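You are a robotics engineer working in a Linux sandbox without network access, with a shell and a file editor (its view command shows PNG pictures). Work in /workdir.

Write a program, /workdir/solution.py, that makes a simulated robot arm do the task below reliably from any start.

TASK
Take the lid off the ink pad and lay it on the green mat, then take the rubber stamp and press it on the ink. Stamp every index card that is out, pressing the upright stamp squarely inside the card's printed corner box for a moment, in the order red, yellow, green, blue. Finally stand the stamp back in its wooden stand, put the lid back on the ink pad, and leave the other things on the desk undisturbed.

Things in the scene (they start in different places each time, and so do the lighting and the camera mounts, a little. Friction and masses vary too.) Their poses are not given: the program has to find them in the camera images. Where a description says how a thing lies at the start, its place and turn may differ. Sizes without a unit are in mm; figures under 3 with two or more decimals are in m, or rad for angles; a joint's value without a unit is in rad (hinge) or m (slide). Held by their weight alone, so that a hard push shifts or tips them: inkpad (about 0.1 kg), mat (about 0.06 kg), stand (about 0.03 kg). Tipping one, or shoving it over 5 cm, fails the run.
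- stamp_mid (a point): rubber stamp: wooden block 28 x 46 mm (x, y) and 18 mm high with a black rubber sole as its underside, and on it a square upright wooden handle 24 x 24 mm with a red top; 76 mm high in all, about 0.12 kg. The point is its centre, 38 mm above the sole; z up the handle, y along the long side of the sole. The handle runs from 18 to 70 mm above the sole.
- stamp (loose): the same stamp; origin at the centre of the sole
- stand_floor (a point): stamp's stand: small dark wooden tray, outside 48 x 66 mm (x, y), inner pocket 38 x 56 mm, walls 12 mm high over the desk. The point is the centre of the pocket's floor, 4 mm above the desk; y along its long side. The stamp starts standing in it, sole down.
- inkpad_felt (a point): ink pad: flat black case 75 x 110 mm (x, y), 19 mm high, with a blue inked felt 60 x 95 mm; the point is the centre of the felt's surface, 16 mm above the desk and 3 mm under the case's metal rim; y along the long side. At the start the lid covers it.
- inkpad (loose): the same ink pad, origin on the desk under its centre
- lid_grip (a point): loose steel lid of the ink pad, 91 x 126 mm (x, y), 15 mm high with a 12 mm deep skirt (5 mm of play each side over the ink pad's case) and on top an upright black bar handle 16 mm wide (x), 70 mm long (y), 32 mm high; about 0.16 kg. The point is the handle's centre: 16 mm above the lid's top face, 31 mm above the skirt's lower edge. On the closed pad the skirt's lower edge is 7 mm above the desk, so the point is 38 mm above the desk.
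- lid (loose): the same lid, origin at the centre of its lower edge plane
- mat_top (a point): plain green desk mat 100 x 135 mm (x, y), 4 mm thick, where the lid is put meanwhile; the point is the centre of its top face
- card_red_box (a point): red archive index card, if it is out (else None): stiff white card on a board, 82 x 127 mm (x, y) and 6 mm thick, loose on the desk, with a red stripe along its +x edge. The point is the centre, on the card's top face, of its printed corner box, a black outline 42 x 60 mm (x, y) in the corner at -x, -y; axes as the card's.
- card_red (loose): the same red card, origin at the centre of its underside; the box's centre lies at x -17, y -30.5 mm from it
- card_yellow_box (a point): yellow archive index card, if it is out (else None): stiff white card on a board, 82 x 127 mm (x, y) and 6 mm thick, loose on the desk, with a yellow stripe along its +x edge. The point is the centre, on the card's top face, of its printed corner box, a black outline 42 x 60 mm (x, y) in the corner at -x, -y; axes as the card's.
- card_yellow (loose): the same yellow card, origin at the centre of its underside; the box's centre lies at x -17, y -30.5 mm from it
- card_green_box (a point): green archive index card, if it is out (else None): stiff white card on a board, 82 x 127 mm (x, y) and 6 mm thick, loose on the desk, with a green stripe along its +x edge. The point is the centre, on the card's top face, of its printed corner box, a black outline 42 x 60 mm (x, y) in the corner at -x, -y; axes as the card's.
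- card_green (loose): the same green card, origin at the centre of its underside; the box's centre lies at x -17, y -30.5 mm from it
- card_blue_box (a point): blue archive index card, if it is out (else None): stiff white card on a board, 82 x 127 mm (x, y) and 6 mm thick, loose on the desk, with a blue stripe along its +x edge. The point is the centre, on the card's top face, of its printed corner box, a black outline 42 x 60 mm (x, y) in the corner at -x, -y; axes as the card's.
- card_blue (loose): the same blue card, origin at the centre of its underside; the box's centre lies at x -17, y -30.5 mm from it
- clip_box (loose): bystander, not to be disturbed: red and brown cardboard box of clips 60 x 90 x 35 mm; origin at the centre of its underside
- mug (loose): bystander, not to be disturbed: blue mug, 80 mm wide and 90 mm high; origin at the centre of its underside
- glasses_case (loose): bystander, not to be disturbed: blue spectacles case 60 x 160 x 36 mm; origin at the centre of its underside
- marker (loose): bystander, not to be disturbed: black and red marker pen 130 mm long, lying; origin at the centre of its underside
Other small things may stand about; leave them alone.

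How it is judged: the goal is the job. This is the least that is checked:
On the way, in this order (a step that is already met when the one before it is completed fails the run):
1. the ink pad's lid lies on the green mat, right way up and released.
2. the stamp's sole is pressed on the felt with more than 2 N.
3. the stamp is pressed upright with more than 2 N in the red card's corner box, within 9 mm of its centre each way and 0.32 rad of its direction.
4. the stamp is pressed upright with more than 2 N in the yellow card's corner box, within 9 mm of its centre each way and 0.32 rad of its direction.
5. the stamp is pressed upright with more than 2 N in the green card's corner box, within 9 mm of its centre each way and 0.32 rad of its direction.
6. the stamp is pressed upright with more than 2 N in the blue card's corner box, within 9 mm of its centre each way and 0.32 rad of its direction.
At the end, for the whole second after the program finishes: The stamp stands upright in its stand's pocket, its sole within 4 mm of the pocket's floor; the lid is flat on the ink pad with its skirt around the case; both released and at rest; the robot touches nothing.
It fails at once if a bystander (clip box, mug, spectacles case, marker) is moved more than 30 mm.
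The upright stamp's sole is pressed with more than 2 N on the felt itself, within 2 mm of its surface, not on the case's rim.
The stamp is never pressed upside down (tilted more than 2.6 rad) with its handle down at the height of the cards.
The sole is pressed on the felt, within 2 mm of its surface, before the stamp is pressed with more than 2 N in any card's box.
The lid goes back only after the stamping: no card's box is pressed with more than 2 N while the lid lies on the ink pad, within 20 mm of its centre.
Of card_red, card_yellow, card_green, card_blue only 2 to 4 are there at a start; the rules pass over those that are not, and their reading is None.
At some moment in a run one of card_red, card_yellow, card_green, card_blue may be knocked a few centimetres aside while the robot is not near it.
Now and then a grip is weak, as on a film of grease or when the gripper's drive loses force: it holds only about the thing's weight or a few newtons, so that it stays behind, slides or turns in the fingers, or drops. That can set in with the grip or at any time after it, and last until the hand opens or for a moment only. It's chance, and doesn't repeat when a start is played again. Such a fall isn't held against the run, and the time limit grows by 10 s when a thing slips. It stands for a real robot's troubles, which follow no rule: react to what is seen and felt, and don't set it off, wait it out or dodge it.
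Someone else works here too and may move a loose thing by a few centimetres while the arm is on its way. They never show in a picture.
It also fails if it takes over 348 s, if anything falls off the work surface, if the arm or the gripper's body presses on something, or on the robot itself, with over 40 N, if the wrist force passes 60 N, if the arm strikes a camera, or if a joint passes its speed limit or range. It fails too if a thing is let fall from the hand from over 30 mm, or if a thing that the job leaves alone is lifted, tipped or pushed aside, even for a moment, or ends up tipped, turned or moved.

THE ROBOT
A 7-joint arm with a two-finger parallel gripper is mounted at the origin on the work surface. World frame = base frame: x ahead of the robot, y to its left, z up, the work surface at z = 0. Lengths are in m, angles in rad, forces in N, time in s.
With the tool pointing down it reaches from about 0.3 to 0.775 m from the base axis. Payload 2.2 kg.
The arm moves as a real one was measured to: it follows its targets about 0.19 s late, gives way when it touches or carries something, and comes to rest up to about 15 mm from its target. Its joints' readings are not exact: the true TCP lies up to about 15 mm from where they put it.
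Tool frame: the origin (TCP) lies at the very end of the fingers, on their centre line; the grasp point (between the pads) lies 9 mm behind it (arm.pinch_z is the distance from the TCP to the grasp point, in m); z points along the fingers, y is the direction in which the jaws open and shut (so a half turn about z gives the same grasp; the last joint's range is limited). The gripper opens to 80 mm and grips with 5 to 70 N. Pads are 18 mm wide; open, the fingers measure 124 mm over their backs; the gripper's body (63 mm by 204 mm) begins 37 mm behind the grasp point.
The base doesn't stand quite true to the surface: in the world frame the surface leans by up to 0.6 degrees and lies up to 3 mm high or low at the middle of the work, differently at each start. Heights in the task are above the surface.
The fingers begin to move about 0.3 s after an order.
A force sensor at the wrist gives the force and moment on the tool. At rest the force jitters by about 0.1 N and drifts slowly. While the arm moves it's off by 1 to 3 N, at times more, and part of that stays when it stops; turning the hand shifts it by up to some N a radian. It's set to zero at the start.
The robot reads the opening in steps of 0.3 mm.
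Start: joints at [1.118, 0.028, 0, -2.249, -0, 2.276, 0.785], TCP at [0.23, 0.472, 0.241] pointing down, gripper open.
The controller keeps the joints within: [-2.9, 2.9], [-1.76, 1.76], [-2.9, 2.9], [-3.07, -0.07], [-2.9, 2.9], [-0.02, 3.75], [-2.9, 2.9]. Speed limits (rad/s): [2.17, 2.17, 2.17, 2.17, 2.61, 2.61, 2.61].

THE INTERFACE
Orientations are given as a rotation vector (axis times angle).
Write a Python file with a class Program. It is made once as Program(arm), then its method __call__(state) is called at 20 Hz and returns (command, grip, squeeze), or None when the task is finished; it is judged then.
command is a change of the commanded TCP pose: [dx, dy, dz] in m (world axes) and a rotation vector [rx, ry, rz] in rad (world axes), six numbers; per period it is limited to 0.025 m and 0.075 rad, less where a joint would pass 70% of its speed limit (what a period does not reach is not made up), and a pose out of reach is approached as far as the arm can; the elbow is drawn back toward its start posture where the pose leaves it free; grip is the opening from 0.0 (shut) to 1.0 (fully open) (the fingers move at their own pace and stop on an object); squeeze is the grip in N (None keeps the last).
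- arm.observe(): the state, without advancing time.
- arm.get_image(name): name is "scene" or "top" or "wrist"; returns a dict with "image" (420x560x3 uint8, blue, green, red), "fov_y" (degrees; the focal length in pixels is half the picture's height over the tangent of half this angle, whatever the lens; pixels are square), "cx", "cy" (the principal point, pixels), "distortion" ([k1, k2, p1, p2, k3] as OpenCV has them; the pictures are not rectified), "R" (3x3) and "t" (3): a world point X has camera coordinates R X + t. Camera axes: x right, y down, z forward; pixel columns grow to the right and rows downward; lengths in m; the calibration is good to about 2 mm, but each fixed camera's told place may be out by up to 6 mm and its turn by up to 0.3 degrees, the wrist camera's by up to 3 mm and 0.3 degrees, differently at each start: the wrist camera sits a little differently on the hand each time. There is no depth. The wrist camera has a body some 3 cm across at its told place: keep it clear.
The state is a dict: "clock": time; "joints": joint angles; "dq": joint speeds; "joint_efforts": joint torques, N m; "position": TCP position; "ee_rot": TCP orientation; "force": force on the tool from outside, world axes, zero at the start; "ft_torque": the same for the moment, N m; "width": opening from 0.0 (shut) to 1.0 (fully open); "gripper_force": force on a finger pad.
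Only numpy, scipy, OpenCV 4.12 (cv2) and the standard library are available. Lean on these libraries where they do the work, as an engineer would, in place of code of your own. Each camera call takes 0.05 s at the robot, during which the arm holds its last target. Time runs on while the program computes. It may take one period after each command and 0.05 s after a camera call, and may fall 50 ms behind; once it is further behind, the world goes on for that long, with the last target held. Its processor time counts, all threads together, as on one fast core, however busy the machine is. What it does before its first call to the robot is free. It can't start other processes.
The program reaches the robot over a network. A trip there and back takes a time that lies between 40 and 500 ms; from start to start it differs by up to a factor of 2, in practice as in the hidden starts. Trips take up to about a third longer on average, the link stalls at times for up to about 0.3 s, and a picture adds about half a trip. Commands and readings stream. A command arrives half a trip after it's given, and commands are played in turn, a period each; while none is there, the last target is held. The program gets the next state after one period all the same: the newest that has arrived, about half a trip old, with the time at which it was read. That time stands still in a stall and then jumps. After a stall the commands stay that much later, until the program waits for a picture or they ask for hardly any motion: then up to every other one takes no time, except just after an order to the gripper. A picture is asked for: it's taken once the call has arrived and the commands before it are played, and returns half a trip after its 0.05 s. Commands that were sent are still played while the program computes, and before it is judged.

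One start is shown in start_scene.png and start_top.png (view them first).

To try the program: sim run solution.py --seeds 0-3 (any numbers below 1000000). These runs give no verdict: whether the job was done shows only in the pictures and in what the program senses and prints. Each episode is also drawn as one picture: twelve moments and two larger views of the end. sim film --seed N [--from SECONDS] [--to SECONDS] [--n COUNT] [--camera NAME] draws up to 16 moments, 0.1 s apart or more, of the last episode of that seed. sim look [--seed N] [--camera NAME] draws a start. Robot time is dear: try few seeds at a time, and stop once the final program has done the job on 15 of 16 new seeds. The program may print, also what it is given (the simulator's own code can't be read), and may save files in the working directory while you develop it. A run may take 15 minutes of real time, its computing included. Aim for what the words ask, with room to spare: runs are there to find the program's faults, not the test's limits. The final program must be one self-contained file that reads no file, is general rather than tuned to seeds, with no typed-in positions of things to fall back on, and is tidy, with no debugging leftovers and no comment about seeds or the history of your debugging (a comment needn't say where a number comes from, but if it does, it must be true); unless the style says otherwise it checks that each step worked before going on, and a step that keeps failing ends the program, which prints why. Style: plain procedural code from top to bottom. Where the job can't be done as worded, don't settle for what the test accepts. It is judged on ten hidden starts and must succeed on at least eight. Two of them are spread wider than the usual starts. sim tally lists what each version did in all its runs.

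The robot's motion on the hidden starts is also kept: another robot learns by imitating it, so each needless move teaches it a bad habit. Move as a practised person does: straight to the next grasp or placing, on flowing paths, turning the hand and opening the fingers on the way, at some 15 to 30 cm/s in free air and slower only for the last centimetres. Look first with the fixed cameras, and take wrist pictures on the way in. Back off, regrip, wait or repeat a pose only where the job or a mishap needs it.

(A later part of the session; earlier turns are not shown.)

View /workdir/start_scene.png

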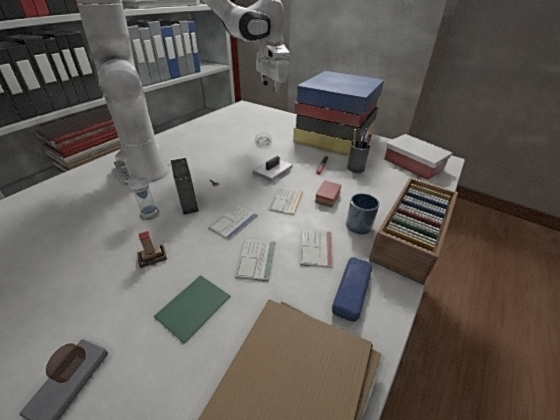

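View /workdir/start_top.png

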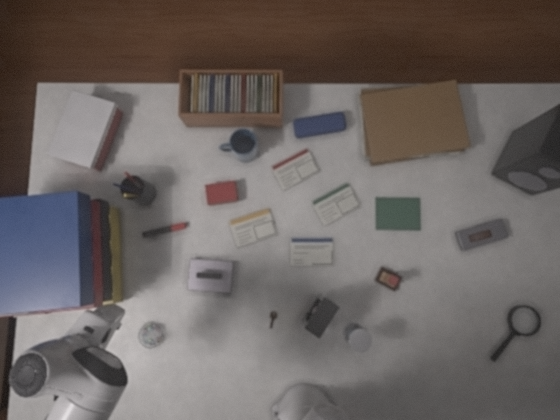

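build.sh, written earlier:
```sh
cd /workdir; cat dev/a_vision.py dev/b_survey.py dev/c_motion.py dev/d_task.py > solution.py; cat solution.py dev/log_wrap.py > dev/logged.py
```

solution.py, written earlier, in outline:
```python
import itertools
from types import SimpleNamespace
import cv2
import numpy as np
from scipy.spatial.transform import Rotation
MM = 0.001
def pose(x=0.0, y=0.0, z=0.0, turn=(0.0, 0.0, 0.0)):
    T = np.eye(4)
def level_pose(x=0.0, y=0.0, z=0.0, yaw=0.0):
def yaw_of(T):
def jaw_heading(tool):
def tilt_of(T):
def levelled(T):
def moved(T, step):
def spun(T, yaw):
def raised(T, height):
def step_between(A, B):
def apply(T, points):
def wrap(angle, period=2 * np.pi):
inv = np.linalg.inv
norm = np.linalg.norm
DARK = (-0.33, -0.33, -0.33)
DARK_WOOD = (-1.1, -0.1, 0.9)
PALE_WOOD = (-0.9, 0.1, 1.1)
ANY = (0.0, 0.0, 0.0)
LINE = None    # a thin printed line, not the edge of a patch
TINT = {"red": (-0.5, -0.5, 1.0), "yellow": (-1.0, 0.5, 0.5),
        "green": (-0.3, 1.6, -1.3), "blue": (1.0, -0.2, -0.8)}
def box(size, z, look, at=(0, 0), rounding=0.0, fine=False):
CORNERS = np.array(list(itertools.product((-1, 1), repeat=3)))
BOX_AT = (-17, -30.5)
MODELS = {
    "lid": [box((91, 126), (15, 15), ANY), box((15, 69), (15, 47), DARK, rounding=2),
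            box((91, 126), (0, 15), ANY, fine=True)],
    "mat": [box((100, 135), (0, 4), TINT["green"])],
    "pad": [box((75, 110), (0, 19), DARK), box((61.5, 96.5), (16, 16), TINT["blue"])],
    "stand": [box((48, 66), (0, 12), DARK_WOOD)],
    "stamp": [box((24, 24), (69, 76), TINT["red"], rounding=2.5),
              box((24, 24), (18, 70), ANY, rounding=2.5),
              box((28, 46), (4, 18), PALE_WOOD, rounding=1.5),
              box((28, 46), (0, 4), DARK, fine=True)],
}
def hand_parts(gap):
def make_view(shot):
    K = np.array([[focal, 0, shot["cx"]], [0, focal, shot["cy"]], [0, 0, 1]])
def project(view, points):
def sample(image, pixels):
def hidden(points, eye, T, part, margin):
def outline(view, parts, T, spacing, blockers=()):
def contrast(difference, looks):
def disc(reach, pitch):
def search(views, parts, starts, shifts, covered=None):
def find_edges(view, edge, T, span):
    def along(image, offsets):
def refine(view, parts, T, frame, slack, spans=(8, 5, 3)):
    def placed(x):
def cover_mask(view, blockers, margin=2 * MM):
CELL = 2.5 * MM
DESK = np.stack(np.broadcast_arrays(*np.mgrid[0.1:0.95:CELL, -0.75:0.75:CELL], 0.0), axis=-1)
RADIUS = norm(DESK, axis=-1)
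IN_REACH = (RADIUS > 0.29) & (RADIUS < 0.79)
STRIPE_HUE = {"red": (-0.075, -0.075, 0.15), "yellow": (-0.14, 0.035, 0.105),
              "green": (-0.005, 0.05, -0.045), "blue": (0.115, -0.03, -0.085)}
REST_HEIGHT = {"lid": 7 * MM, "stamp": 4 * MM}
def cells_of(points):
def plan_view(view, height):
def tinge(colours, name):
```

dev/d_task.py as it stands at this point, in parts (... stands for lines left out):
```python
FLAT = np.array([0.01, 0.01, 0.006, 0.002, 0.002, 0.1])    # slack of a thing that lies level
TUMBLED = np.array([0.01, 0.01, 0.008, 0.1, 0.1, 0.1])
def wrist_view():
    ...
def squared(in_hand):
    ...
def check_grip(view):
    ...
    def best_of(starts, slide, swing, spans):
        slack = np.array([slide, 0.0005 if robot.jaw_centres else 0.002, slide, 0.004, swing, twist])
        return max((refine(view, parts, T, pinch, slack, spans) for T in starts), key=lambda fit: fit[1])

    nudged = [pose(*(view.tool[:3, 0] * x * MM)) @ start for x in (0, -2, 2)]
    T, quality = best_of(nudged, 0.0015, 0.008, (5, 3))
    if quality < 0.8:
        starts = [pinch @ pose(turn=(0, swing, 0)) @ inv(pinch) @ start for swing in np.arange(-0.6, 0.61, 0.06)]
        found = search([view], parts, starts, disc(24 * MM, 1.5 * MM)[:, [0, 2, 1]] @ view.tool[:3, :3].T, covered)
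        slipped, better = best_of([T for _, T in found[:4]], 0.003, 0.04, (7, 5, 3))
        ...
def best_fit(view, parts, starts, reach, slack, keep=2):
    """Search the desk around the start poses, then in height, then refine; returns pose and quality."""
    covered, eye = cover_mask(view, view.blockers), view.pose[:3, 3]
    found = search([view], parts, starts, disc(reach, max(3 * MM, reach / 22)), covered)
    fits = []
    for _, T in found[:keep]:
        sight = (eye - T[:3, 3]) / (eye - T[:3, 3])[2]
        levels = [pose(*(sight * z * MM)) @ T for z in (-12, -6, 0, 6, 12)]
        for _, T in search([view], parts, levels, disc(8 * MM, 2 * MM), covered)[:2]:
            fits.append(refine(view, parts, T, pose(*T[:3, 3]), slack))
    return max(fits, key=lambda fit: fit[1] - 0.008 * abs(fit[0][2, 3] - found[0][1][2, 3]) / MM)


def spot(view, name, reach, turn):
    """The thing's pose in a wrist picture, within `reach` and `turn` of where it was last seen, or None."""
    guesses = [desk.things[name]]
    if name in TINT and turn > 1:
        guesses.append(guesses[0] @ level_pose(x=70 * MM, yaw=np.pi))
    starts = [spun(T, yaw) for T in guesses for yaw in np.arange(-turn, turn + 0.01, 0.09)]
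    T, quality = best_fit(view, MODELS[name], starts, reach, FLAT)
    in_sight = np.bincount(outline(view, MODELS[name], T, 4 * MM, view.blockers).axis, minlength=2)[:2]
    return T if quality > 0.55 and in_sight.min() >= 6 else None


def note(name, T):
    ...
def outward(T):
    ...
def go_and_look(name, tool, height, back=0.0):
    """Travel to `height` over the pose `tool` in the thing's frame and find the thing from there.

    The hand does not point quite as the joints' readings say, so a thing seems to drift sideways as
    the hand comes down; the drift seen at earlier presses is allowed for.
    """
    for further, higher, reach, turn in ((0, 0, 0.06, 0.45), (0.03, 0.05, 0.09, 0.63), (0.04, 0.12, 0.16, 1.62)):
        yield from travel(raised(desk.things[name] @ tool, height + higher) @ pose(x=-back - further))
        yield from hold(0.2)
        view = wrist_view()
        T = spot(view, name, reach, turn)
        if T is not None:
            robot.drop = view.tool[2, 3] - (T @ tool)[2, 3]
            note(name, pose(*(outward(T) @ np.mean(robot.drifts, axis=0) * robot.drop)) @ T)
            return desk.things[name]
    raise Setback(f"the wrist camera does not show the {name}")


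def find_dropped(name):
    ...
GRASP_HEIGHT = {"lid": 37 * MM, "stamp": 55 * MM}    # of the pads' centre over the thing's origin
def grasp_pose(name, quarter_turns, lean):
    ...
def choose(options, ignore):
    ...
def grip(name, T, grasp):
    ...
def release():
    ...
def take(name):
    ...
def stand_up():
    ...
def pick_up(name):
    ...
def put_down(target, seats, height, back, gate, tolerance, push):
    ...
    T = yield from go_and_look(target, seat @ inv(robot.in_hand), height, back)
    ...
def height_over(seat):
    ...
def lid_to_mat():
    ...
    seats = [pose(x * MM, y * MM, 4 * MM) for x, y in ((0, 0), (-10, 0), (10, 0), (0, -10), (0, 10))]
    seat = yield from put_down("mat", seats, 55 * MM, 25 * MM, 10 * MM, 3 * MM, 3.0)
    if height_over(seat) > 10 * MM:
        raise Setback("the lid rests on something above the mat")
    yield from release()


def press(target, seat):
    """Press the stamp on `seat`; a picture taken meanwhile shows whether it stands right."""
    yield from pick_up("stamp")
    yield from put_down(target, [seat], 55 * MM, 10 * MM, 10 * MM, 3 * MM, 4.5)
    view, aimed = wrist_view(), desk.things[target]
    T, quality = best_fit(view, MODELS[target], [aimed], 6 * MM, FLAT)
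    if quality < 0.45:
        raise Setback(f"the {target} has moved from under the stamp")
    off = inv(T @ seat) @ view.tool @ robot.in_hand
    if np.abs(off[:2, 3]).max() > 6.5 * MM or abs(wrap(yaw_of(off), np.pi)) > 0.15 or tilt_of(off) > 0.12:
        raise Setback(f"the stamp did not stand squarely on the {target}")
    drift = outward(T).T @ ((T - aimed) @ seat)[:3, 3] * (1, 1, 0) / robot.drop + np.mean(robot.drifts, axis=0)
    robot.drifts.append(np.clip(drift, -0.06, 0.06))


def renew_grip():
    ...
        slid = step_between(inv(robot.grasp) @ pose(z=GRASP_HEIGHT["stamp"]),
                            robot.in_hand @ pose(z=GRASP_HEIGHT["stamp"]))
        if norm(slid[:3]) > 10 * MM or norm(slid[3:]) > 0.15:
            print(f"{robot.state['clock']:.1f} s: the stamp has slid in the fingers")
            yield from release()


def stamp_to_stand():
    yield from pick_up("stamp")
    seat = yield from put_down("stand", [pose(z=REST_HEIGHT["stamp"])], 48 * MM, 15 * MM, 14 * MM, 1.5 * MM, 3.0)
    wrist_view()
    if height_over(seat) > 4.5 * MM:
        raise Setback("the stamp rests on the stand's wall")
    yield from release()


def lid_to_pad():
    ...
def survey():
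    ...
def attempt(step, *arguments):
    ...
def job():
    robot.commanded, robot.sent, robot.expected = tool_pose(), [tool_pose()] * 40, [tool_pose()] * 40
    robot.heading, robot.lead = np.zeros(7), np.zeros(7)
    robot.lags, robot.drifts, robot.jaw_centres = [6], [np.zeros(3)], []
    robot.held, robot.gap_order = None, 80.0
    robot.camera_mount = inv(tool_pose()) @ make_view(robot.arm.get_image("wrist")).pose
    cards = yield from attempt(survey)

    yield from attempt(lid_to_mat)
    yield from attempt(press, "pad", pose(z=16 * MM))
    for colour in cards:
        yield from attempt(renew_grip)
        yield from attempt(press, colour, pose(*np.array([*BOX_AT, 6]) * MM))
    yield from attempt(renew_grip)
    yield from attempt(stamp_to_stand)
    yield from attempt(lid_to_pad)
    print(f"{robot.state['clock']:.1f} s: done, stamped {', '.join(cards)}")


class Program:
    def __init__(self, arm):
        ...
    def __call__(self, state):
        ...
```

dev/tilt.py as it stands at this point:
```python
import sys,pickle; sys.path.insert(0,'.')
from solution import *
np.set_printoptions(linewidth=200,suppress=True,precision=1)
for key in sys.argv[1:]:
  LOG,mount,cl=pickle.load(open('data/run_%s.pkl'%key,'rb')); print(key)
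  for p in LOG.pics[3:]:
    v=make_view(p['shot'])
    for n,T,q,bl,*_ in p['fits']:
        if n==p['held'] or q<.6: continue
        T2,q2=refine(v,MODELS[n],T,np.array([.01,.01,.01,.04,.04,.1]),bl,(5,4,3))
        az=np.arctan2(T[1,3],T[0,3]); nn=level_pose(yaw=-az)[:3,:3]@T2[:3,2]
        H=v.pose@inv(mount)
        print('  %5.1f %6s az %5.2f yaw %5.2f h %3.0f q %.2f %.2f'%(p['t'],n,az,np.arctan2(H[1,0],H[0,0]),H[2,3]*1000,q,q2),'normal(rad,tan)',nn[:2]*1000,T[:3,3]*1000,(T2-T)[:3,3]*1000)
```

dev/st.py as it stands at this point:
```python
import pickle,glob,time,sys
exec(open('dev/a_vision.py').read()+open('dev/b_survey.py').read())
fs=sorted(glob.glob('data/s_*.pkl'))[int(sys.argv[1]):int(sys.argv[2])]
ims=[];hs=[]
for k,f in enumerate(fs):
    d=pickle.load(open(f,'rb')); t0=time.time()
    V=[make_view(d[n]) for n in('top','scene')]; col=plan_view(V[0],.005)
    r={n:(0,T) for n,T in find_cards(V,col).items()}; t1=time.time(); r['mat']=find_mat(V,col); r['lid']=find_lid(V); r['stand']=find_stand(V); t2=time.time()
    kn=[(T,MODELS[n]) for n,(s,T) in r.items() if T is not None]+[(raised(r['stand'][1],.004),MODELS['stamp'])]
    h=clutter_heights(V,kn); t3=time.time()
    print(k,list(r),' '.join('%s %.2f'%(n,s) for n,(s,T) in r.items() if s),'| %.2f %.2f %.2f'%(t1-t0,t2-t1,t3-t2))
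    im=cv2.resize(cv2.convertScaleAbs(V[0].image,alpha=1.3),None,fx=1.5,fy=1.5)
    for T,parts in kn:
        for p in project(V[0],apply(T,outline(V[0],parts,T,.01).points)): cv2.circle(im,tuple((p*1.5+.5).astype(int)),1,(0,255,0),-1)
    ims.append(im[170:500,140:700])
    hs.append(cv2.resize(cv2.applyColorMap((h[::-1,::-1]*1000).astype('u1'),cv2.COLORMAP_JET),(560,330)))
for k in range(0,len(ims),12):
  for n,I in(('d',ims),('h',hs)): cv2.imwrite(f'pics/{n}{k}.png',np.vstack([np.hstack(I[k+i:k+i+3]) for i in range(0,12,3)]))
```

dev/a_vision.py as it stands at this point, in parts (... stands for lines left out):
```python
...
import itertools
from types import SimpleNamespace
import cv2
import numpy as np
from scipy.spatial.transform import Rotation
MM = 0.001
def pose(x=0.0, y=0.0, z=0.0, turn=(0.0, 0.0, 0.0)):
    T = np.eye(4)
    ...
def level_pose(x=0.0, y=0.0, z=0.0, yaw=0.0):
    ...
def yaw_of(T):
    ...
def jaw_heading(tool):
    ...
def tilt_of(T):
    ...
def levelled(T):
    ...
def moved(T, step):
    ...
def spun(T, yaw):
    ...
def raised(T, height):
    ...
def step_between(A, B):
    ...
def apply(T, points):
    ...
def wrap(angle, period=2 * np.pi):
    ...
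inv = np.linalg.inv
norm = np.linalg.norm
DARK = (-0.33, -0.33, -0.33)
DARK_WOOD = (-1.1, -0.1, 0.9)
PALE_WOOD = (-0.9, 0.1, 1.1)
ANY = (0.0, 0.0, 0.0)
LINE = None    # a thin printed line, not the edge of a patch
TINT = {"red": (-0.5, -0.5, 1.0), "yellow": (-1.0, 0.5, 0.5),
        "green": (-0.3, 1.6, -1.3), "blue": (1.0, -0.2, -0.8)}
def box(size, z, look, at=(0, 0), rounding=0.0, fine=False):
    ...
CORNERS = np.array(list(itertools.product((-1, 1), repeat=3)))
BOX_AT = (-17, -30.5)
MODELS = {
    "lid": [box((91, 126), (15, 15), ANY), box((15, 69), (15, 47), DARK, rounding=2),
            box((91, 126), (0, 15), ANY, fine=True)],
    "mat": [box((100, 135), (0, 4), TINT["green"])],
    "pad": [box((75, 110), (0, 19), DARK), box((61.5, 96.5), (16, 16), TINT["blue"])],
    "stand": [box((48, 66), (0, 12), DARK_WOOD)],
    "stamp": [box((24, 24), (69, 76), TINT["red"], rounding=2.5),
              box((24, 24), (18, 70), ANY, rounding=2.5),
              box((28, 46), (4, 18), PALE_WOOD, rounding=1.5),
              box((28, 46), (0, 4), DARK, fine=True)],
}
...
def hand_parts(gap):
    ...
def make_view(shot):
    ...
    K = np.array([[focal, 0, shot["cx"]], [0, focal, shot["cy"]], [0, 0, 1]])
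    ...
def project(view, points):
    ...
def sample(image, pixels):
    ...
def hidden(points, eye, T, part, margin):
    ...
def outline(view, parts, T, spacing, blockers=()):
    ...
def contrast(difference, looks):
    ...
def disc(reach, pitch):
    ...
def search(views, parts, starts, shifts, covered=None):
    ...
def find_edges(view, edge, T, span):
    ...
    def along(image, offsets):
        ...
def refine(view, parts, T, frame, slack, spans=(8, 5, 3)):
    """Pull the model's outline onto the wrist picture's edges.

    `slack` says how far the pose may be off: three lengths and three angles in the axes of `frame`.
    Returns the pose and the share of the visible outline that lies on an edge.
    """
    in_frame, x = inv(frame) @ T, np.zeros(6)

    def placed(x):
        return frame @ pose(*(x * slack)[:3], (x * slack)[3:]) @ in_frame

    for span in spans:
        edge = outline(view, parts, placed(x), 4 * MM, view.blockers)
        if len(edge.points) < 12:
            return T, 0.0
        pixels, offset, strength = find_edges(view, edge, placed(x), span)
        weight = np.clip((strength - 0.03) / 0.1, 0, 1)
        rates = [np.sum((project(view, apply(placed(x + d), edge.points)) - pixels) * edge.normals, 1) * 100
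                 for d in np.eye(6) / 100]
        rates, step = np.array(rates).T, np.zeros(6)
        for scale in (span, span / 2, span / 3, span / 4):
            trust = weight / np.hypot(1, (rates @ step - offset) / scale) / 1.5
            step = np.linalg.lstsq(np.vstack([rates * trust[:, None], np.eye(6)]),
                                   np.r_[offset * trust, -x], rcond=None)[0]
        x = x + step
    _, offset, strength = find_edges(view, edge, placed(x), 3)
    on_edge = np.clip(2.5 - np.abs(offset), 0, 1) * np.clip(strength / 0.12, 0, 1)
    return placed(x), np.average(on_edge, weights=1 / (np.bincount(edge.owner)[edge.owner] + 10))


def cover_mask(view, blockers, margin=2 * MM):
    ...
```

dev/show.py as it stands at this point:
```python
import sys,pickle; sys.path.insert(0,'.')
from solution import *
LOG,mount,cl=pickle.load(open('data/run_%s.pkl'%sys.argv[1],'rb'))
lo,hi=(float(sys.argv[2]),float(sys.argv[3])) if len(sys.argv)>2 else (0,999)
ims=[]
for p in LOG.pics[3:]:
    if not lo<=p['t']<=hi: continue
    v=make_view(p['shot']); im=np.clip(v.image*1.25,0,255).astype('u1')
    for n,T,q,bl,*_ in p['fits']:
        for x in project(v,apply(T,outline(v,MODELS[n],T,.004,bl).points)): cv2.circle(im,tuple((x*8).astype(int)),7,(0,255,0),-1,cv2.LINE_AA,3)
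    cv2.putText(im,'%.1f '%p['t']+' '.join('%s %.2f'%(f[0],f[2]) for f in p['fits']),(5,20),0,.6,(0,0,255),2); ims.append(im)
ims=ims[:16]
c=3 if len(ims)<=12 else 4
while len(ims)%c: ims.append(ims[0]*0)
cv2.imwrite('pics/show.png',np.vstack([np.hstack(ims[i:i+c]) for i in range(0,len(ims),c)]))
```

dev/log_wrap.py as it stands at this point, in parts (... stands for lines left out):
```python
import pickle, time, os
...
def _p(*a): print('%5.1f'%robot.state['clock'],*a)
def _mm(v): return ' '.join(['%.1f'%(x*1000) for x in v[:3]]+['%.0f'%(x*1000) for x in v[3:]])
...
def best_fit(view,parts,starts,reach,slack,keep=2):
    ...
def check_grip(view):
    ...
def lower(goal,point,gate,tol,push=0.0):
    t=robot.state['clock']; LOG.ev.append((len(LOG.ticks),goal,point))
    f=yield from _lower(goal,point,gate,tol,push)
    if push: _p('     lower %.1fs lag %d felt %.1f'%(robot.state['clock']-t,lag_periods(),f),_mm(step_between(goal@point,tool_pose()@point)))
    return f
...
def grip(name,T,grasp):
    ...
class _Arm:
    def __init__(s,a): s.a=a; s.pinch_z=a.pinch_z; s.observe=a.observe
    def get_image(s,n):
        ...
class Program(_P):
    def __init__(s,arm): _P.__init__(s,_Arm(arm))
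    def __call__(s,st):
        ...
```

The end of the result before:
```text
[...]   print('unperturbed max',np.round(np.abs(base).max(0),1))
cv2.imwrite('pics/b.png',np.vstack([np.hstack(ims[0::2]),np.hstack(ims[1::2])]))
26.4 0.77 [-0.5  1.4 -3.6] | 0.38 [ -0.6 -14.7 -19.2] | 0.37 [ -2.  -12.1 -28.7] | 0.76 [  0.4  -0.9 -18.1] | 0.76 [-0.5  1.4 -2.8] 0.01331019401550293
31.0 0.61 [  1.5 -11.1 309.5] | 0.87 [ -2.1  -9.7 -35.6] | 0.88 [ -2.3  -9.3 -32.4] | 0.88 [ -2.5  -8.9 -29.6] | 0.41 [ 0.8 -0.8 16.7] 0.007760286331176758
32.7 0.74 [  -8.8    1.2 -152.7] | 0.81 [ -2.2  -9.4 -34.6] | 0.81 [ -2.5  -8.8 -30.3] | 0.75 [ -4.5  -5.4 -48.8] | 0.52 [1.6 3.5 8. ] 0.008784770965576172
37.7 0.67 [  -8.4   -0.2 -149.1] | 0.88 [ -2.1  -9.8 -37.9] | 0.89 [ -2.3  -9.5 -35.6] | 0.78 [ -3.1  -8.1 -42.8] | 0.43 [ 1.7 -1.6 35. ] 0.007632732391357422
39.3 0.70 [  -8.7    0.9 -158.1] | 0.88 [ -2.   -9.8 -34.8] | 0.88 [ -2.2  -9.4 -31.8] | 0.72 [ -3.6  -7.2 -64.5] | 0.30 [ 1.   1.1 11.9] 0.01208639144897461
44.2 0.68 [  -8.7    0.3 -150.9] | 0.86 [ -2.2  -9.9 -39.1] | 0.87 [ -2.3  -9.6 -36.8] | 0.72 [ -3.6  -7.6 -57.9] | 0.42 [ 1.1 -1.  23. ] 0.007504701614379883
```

```bash
cd /workdir && cat > dev/ed.py <<'E'
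def rep(f,pairs):
    s=open(f).read()
    for a,b in pairs:
        assert s.count(a)==1,(a,s.count(a)); s=s.replace(a,b)
    open(f,'w').write(s)
E
python3 - <<'E'
import sys; sys.path.insert(0,'dev')
from ed import rep
rep('dev/d_task.py',[
("        slipped, better = best_of([T for _, T in found[:4]], 0.003, 0.04, (7, 5, 3))",
 "        slides = [view.tool @ inv(robot.grasp) @ pose(z=z * MM) for z in (-10, 0, 5, 10, 15)]\n        slipped, better = best_of([T for _, T in found[:4]] + slides, 0.003, 0.04, (7, 5, 3))"),
("    fits = []\n    for _, T in found[:keep]:","    fits = [refine(view, parts, T, pose(*T[:3, 3]), slack) for T in (starts[len(starts) // 2], found[0][1])]\n    for _, T in found[:keep]:"),
('''    """The thing's pose in a wrist picture, within `reach` and `turn` of where it was last seen, or None."""
    guesses = [desk.things[name]]''','''    """Look for the thing within `reach` and `turn` of where it was last seen.

    Returns its pose, or None, and whether enough of it is in sight to pin that pose down.
    """
    guesses = [desk.things[name]]'''),
("    return T if quality > 0.55 and in_sight.min() >= 6 else None","    return (T, in_sight.min() >= 6) if quality > 0.55 else (None, False)"),
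('''    for further, higher, reach, turn in ((0, 0, 0.06, 0.45), (0.03, 0.05, 0.09, 0.63), (0.04, 0.12, 0.16, 1.62)):
        yield from travel(raised(desk.things[name] @ tool, height + higher) @ pose(x=-back - further))''',
'''    back -= 0.09 * max(-tool[2, 0], 0)    # a hand that leans its camera down sees less far ahead
    for higher, reach, turn in ((0, 0.06, 0.45), (0.05, 0.09, 0.63), (0.12, 0.16, 1.62)):
        yield from travel(raised(desk.things[name] @ tool @ pose(x=-back), height + higher))'''),
("        T = spot(view, name, reach, turn)\n        if T is not None:","        T, pinned = spot(view, name, reach, turn)\n        if pinned:"),
("            return desk.things[name]\n    raise","            return desk.things[name]\n        back += 0.025 if T is None else -0.03\n    raise"),
])
E
sh dev/build.sh; cat > dev/rf.py <<'E'
import sys,pickle,time; sys.path.insert(0,'.')
from solution import *
np.set_printoptions(linewidth=220,suppress=True,precision=1)
robot.arm=SimpleNamespace(pinch_z=.0088)
for key in sys.argv[1:]:
  LOG,mount,cl=pickle.load(open('data/run_%s.pkl'%key,'rb'))
  for p in LOG.pics[3:]:
    v=make_view(p['shot']); v.tool=v.pose@inv(mount)
    for f in p['fits']:
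        v.blockers=f[3]; t=time.time()
        if len(f)==5:
            robot.in_hand,robot.grasp,jc,gp=f[4]; robot.jaw_centres=list(jc); robot.held=f[0]; robot.state={'width':gp/80}; check_grip(v); T,q=v.tool@robot.in_hand,0
        else: T,q=best_fit(v,MODELS[f[0]],f[4],f[5],f[6])
        d=step_between(f[1],T)*1000
        if norm(d[:3])>1 or norm(d[3:])>25 or time.time()-t>.3: print(key,'%.1f'%p['t'],f[0],'%.2f -> %.2f'%(f[2],q),d,'%.2fs'%(time.time()-t))
E
python3 dev/rf.py 1347 8490 2854 3934 4947 7151 3079 4132
```

```text
1347 5.1 lid 0.73 -> 0.73 [ 0.7  0.8 -1.6  1.2 -1.3 -0.1] 0.14s
1347 31.0 stamp 0.00 -> 0.00 [ -4.    0.4  -1.8  16.9 353.4   1.5] 0.14s
1347 32.7 stamp 0.00 -> 0.00 [   9.5   -0.1    7.9   -6.2 -134.6   -3. ] 0.14s
1347 37.7 stamp 0.00 -> 0.00 [   5.3    0.1   11.5   -9.  -124.9    0. ] 0.14s
1347 39.3 stamp 0.00 -> 0.00 [   5.1    0.2   11.9   -9.2 -126.9    0.4] 0.15s
1347 44.2 stamp 0.00 -> 0.00 [   5.3    0.1   11.8   -5.9 -120.7   -0.3] 0.14s
8490 11.2 mat 0.94 -> 0.95 [-0.7  1.7  0.   0.   0.   2.2] 0.06s
8490 33.3 stamp 0.71 -> 0.86 [ -0.5   0.4  -2.4   8.9  -9.1 -18.8] 0.60s
2854 48.2 lid 0.79 -> 0.85 [ 1.  -0.8 -2.9 -1.7 -3.1 -3.5] 0.13s
2854 58.4 lid 0.60 -> 0.78 [ -0.4   7.5   0.5 -34.7  -9.6   7.4] 0.06s
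4947 47.9 lid 0.75 -> 0.74 [ 6.2 -6.3 -3.2  2.4 -2.1 -1.1] 0.12s
3079 29.7 stamp 0.00 -> 0.00 [ 0.   3.  -4.8 33.   0.8 -2.1] 0.13s
3079 43.8 stamp 0.68 -> 0.84 [-0.1 -0.2 -0.5 -3.1 -1.  14.9] 0.48s
3079 53.9 stand 0.97 -> 1.00 [ 4.8  3.  13.   0.1 -0.   2.9] 0.06s
3079 58.2 stand 1.00 -> 0.91 [ -4.   -3.2 -12.   -0.    0.   -0.1] 0.06s
4132 31.7 stamp 0.00 -> 0.00 [ -0.8   0.   -2.    3.7 -13.   -0.3] 0.14s
```

```bash
cd /workdir && python3 - <<'E'
import sys; sys.path.insert(0,'dev')
from ed import rep
rep('dev/a_vision.py',[("    return placed(x), np.average(on_edge, weights=1 / (np.bincount(edge.owner)[edge.owner] + 10))","    group = 3 * edge.owner + edge.axis\n    return placed(x), np.average(on_edge, weights=1 / (np.bincount(group)[group] + 10))")])
E
sh dev/build.sh; python3 dev/rf.py 1347 8490 2854 3934 4947 7151 3079 4132; cat > dev/lids.py <<'E'
import sys,pickle,time; sys.path.insert(0,'.')
from solution import *
ims=[]
for key in sys.argv[1:]:
  LOG,mount,cl=pickle.load(open('data/run_%s.pkl'%key,'rb'))
  for p in LOG.pics[3:]:
    v=make_view(p['shot'])
    for f in p['fits']:
        if f[0]=='lid' and len(f)==7:
            v.blockers=f[3]; T,q=best_fit(v,MODELS[f[0]],f[4],f[5],f[6]); im=np.clip(v.image*1.25,0,255).astype('u1')
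            for x in project(v,apply(T,outline(v,MODELS['lid'],T,.004,f[3]).points)): cv2.circle(im,tuple((x*8).astype(int)),7,(0,255,0),-1,cv2.LINE_AA,3)
            im=im[30:390,130:410].copy(); cv2.putText(im,'%s %.0f %.2f'%(key,p['t'],q),(5,20),0,.6,(0,0,255),2); ims.append(im)
while len(ims)%7: ims.append(ims[0]*0)
cv2.imwrite('pics/show.png',np.vstack([np.hstack(ims[i:i+7]) for i in range(0,len(ims),7)]))
E
python3 dev/lids.py 1347 8490 2854 3934 4947 7151 3079 4132
```

View /workdir/pics/show.png

```text
1347 5.1 lid 0.73 -> 0.74 [ 0.7  0.8 -1.6  1.2 -1.3 -0.1] 0.11s
1347 20.1 stamp 0.64 -> 0.66 [  0.5   0.   -1.1   0.1   0.1 -15.1] 0.10s
1347 31.0 stamp 0.00 -> 0.00 [ -4.    0.4  -1.8  16.9 353.4   1.5] 0.14s
1347 32.7 stamp 0.00 -> 0.00 [   9.5   -0.1    7.9   -6.2 -134.6   -3. ] 0.13s
1347 37.7 stamp 0.00 -> 0.00 [   5.3    0.1   11.5   -9.  -124.9    0. ] 0.14s
1347 39.3 stamp 0.00 -> 0.00 [   5.1    0.2   11.9   -9.2 -126.9    0.4] 0.14s
1347 44.2 stamp 0.00 -> 0.00 [   5.3    0.1   11.8   -5.9 -120.7   -0.3] 0.13s
8490 11.2 mat 0.94 -> 0.95 [-0.7  1.7  0.   0.   0.   2.2] 0.06s
8490 33.3 stamp 0.71 -> 0.83 [ -0.5   0.4  -2.4   8.9  -9.1 -18.8] 0.47s
2854 48.2 lid 0.79 -> 0.86 [ 1.  -0.8 -2.9 -1.7 -3.1 -3.5] 0.11s
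2854 58.4 lid 0.60 -> 0.78 [ -0.4   7.5   0.5 -34.7  -9.6   7.4] 0.05s
3934 22.6 stamp 0.00 -> 0.00 [-0.1 -0.4 -1.5 11.1 -4.4  0.7] 0.13s
3934 64.6 lid 0.81 -> 0.82 [  0.3   1.3   0.3 -11.4   1.8  -0.1] 0.04s
7151 49.8 stamp 0.00 -> 0.00 [-10.4   1.6 -15.4  -8.6 -46.3   0.4] 0.13s
3079 3.9 lid 0.80 -> 0.78 [ 0.3  0.8  0.6 -0.3  0.3  5.6] 0.12s
3079 29.7 stamp 0.00 -> 0.00 [ 0.   3.  -4.8 33.   0.8 -2.1] 0.13s
3079 32.1 stamp 0.00 -> 0.00 [ 0.4  1.4 -2.4  4.4 -2.3 -1.1] 0.13s
3079 43.8 stamp 0.68 -> 0.83 [-0.1 -0.2 -0.5 -3.1 -1.  14.9] 0.45s
3079 53.9 stand 0.97 -> 1.00 [ 4.8  3.  13.   0.1 -0.   2.9] 0.06s
3079 58.2 stand 1.00 -> 0.91 [ -4.   -3.2 -12.   -0.    0.   -0.1] 0.06s
4132 31.7 stamp 0.00 -> 0.00 [ -0.8   0.   -2.    3.7 -13.   -0.3] 0.13s
```

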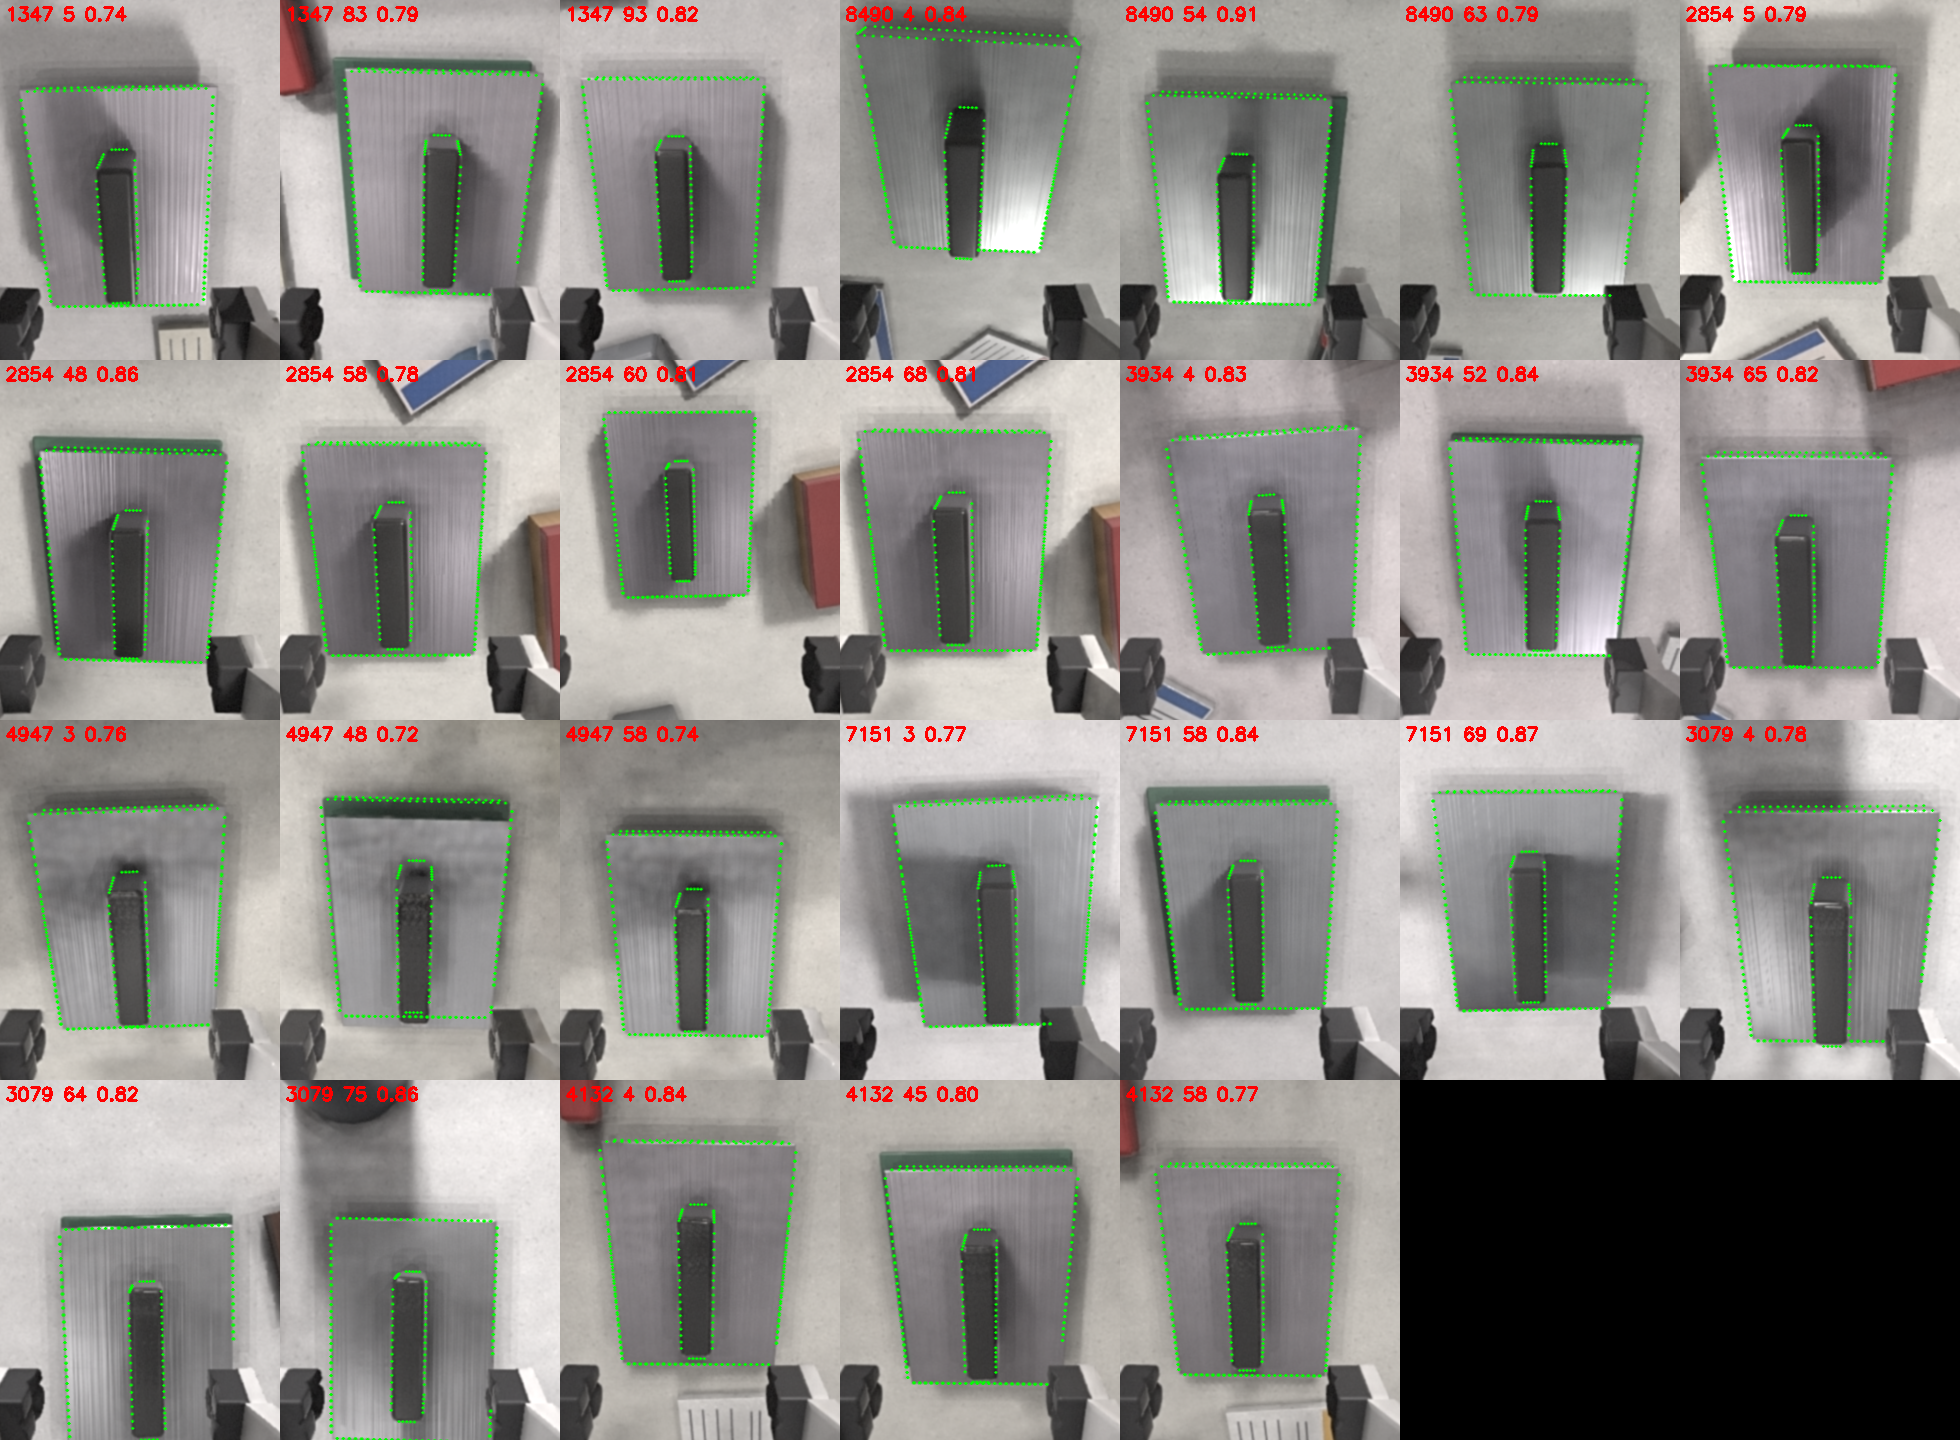

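```bash
cd /workdir && cat > dev/one.py <<'E'
import sys,pickle,time; sys.path.insert(0,'.')
from solution import *
np.set_printoptions(linewidth=220,suppress=True,precision=1)
robot.arm=SimpleNamespace(pinch_z=.0088); ims=[]
for a in sys.argv[1:]:
  key,t=a.split(':')
  LOG,mount,cl=pickle.load(open('data/run_%s.pkl'%key,'rb')); p=min(LOG.pics,key=lambda p:abs(p['t']-float(t))); f=p['fits'][0]
  v=make_view(p['shot']); v.tool=v.pose@inv(mount); v.blockers=f[3]
  robot.in_hand,robot.grasp,jc,gp=f[4]; robot.jaw_centres=list(jc); robot.held=f[0]; robot.state={'width':gp/80}; check_grip(v)
  for T in (v.tool@f[4][0],f[1],v.tool@robot.in_hand):
    im=cv2.resize(np.clip(v.image*1.3,0,255).astype('u1')[190:420,170:350],None,fx=2.5,fy=2.5)
    for x in project(v,apply(T,outline(v,MODELS[f[0]],T,.004,v.blockers).points)): cv2.circle(im,tuple(((x+.5-(170,190))*2.5).astype(int)),2,(0,255,0),-1)
    ims.append(im); print(a,step_between(inv(robot.grasp),inv(v.tool)@T)*1000,refine(v,MODELS[f[0]],T,T,np.full(6,1e-5),(3,))[1])
cv2.imwrite('pics/b.png',np.vstack([np.hstack(ims[i:i+3]) for i in range(0,len(ims),3)]))
E
python3 dev/one.py 7151:49.8 3079:29.7
```

View /workdir/pics/b.png

```text
7151:49.8 [-17.   -1.4 -19.2  -0.  -22.5  -0. ] 0.7560407059368164
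7151:49.8 [-17.5  -1.7 -18.9   1.2 -23.1  -0.8] 0.7270723797246975
7151:49.8 [-27.9  -1.6  -3.4   0.8  24.1  -0.6] 0.8432737087890886
3079:29.7 [  3.7   1.3 -21.8  -0.    9.1  -0. ] 0.3782008904681555
3079:29.7 [  4.4   1.1 -21.4  -1.1   6.7   0. ] 0.719566287424388
3079:29.7 [  1.4   0.7 -16.6   0.3 -26.4   1.4] 0.8635441335076772
```

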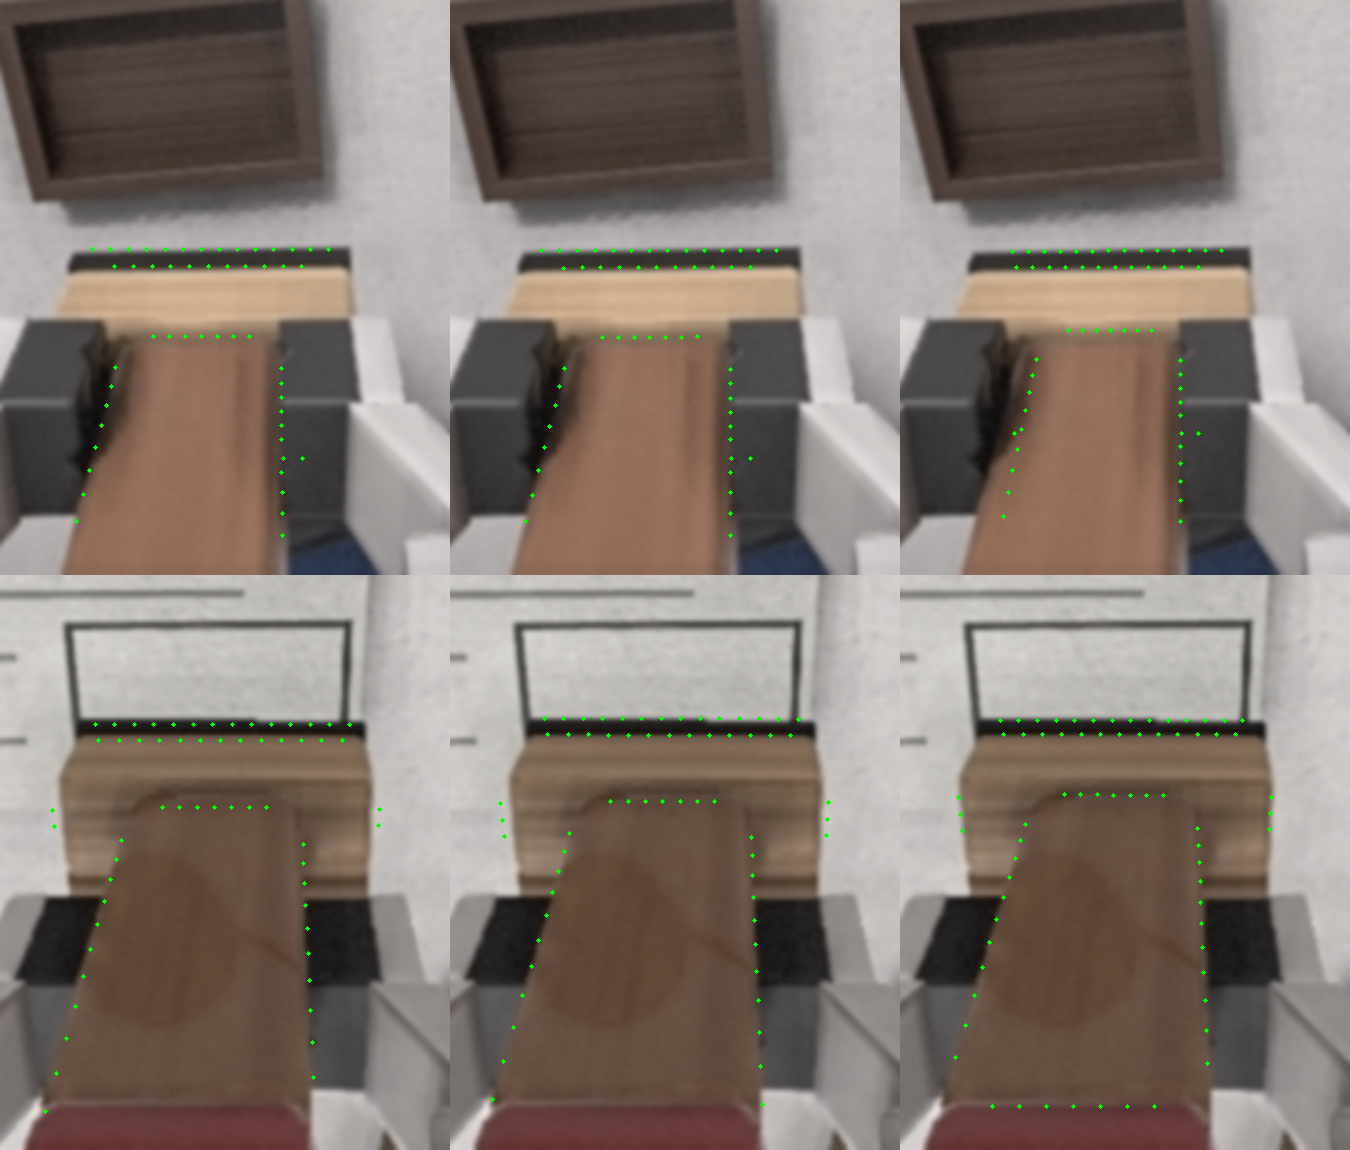

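```bash
cd /workdir && python3 - <<'E'
import sys,re; sys.path.insert(0,'dev')
from ed import rep
s=open('dev/d_task.py').read()
a=s.index("def press(target"); b=s.index("def stamp_to_stand")
s=s[:a]+'''def has_slid():
    """Whether the stamp has moved so far in the fingers that it should be gripped afresh."""
    handle = pose(z=GRASP_HEIGHT["stamp"])
    slid = step_between(inv(robot.grasp) @ handle, robot.in_hand @ handle)
    return norm(slid[:3]) > 10 * MM or norm(slid[3:]) > 0.15


def press(target, seat):
    """Press the stamp on `seat`; a picture taken meanwhile shows whether it stands right."""
    yield from pick_up("stamp")
    yield from put_down(target, [seat], 55 * MM, 10 * MM, 10 * MM, 3 * MM, 4.5)
    view, aimed = wrist_view(), desk.things[target]
    T, quality = best_fit(view, MODELS[target], [aimed], 6 * MM, FLAT)
    if quality < 0.4:
        raise Setback(f"the {target} has moved from under the stamp")
    off = inv(T @ seat) @ view.tool @ robot.in_hand
    if has_slid() and tilt_of(off) < 0.15:
        print(f"{robot.state['clock']:.1f} s: the stamp has slid in the fingers")
        yield from release()
    if np.abs(off[:2, 3]).max() > 6.5 * MM or abs(wrap(yaw_of(off), np.pi)) > 0.15 or tilt_of(off) > 0.12:
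        raise Setback(f"the stamp did not stand squarely on the {target}")
    drift = outward(T).T @ ((T - aimed) @ seat)[:3, 3] * (1, 1, 0) / robot.drop + np.mean(robot.drifts, axis=0)
    robot.drifts.append(np.clip(drift, -0.06, 0.06))


'''+s[b:]
s=s.replace("        yield from attempt(renew_grip)\n","").replace("    yield from attempt(renew_grip)\n","")
open('dev/d_task.py','w').write(s)
rep('dev/log_wrap.py',[("    if push: _p('     lower","    if push: _p('     lower")])
E
sh dev/build.sh
cat > dev/mkdrop.sh <<'E'
# usage: mkdrop.sh name seconds-after-grip
cp dev/logged.py dev/drop.py; cat >> dev/drop.py <<F
_P2=Program
class Program(_P2):
    n=0; left=None
    def __call__(s,st):
        r=_P2.__call__(s,st)
        if r is None: return r
        s.n+=robot.held=='$1'
        if s.left is None and s.n>$2*20 and norm(r[0][:2])>$3*.05: s.left=14; _p('TEST DROP')
        if s.left: s.left-=1; return r[0],.45,r[2]
        return r
F
E
sh dev/mkdrop.sh stamp 6 .15; sim run dev/drop.py --seeds 8-9
```

```text
seed 8: stopped at 49.29 s: the arm or the gripper's body pressed on something with over 40 N (arm wrist2 on table_c0) (49.29 s, 2.47 s of it while the program computed)
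  peaks (forces smoothed over 0.04 s; joint_speed as a share of its limit): {'wrist_N': 5.61, 'joint_speed': 0.69}; upsets: ['mat was moved 16 mm at 11.2 s', 'card_blue knocked at 15.6 s']
  printed:
      5.8 lid q0.84 d[0.3 -6.6 4.5 0 1 18]
      8.6      gripped lid 15.6 0.2 -0.1 0.8 9 1 2 lean 0.00 
     12.3 mat q0.88 d[15.9 14.1 -3.3 -0 0 2] hand[0.3 -0.6 1.5 2 23 5]
     14.5      lower 2.2s lag 6 felt 4.1 0.4 -1.3 4.6 -15 -4 -16
     18.6 stamp q0.65 d[-7.5 -6.7 3.4 -0 -0 69]
     21.4      gripped stamp 23.6 1.8 -0.5 1.5 2 2 2 lean 0.00 
     23.4 pad q0.86 d[-2.0 -3.6 1.1 -0 0 10] hand[-1.1 -0.8 3.0 -0 -21 -3]
     26.8      lower 3.4s lag 6 felt 4.9 1.2 -0.8 -2.1 -8 7 -3
     27.3 pad q0.72 d[2.7 -1.1 -0.1 -0 -0 -2] hand[-1.3 -1.0 2.5 3 -33 -3] OFF[1.3 -0.1 -1.5] -0.000
     28.7 TEST DROP
     30.5 red q1.00 d[7.1 2.1 -3.0 0 -0 16] hand[-1.3 -1.0 2.5 3 -33 -3]
    30.9 s: the stamp slipped out of the fingers
     32.1 stamp q0.40 d[14.9 35.5 25.6 1366 -1327 -1154]
     34.0 stamp q0.57 d[-59.7 -145.9 32.0 793 -1987 -1533]
     39.1      gripped stamp 23.6 1.6 0.1 10.9 15 18 -1 lean 1.15 
seed 9: ran (95.42 s, 3.91 s of it while the program computed)
  peaks (forces smoothed over 0.04 s; joint_speed as a share of its limit): {'wrist_N': 9.38, 'joint_speed': 0.7}; upsets: ['card_red was moved 22 mm at 16.3 s', 'card_blue knocked at 48.4 s']
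  printed:
      4.1 lid q0.82 d[2.2 -5.3 4.6 -1 -1 15]
      6.7      gripped lid 15.6 1.3 1.1 0.1 -6 -1 -2 lean 0.00 
      8.6 mat q0.71 d[1.1 -3.2 -2.4 -0 -0 14] hand[1.2 2.0 0.9 -0 8 -2]
     10.7      lower 2.1s lag 6 felt 3.5 0.6 0.1 2.5 4 7 -0
     14.5 stamp q0.63 d[-6.6 -1.7 3.4 -1 0 57]
     16.9      gripped stamp 23.9 1.5 -1.2 1.0 4 3 1 lean 0.00 across
     19.8 pad q0.80 d[-0.8 -1.9 -0.0 -0 -0 4] hand[0.6 1.7 0.8 2 -5 -3]
     22.7      lower 2.9s lag 7 felt 4.8 2.3 -0.2 0.7 1 1 3
     23.1 pad q0.92 d[0.4 2.5 -0.5 -0 -0 3] hand[0.5 1.2 1.0 4 -3 -2] OFF[-2.1 3.5 0.9] 0.000
     24.2 TEST DROP
    25.9 s: the stamp slipped out of the fingers
     27.3 stamp q0.65 d[-57.5 97.0 21.8 1814 -202 -124]
     31.8      gripped stamp 23.6 1.4 0.1 8.7 0 3 -2 lean 1.15 
     40.8      lower 2.7s lag 6 felt 3.4 -3.0 -1.2 -3.5 -16 -28 6
     44.2 stamp q0.67 d[6.5 -4.4 4.5 -0 0 -17]
     47.3      gripped stamp 23.6 0.7 -0.2 0.8 -15 -1 2 lean 0.00 
     49.3 red q1.00 d[-25.0 -13.5 -2.6 -0 0 -1] hand[-1.3 2.2 0.4 0 -12 -0]
     51.9      lower 2.6s lag 6 felt 6.8 1.1 -1.6 4.9 -12 -13 2
     52.4 red q1.00 d[-1.0 1.7 -0.1 -0 0 1] hand[-1.9 2.2 0.9 0 -13 -0] OFF[-0.7 -3.3 4.5] 0.002
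     54.8 yellow q1.00 d[7.0 -3.8 -3.7 -0 -0 11] hand[-1.9 2.1 1.7 0 -7 -1]
     57.1      lower 2.3s lag 6 felt 5.6 -0.3 -0.2 5.7 6 -8 -1
     57.5 yellow q1.00 d[-1.4 -0.3 0.5 -0 -0 -1] hand[-2.5 1.9 2.4 1 -7 -1] OFF[-0.2 -0.6 4.4] -0.003
     59.6 green q0.92 d[3.7 -0.7 -2.0 -0 -0 -66] hand[-2.3 2.1 2.5 -0 -4 -1]
     62.1      lower 2.5s lag 6 felt 7.8 0.3 0.1 3.2 11 -15 1
     62.6 green q0.96 d[-0.6 0.0 0.2 -0 -0 1] hand[-2.9 1.9 3.1 1 -5 -1] OFF[-0.0 -0.3 2.4] -0.001
     65.0 blue q0.71 d[-57.4 40.6 -2.8 -0 -0 48] hand[-2.2 2.0 2.8 -0 0 -0]
     67.3      lower 2.3s lag 6 felt 6.2 -1.7 -3.0 4.3 9 20 3
     67.7 blue q1.00 d[1.1 8.0 3.3 -0 -0 24] hand[-2.5 1.9 2.8 1 -2 -1] OFF[-3.7 -10.6 0.9] -0.019
    67.7 s: the stamp did not stand squarely on the blue
     69.2 blue q1.00 d[1.8 6.6 2.3 -0 -0 25] hand[-2.2 1.8 2.9 1 2 -0]
     71.5      lower 2.3s lag 6 felt 4.7 0.5 -0.8 2.0 12 9 1
     71.9 blue q1.00 d[0.3 0.5 1.2 -0 -0 6] hand[-2.5 1.8 3.0 2 -0 -1] OFF[-0.2 -1.5 0.7] -0.004
     75.1 stand q0.98 d[3.7 -4.7 -0.0 -0 -0 34] hand[-2.1 1.8 2.9 0 3 -1]
     78.3      lower 3.1s lag 7 felt 3.3 0.9 -0.0 0.1 20 7 1
     83.0 lid q0.76 d[3.6 -2.4 -0.6 -0 -2 -11]
     85.8      gripped lid 15.6 1.0 0.8 0.2 8 10 -6 lean 0.00 
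     89.2 pad q0.91 d[1.9 2.5 -0.5 -0 0 -23] hand[0.6 2.2 0.6 -3 -18 -8]
     92.1      lower 2.9s lag 7 felt 3.1 1.5 1.3 -0.2 11 5 2
     93.9 lid q0.77 d[1.6 -2.6 0.8 -5 -4 -8]
    93.9 s: done, stamped red, yellow, green, blue
    log 3808 drift -2.7 27.7 0.0
seed 8 drawn, picture: /workdir/pics/film_78_8.png
seed 9 drawn, picture: /workdir/pics/film_78_9.png
2 run
```

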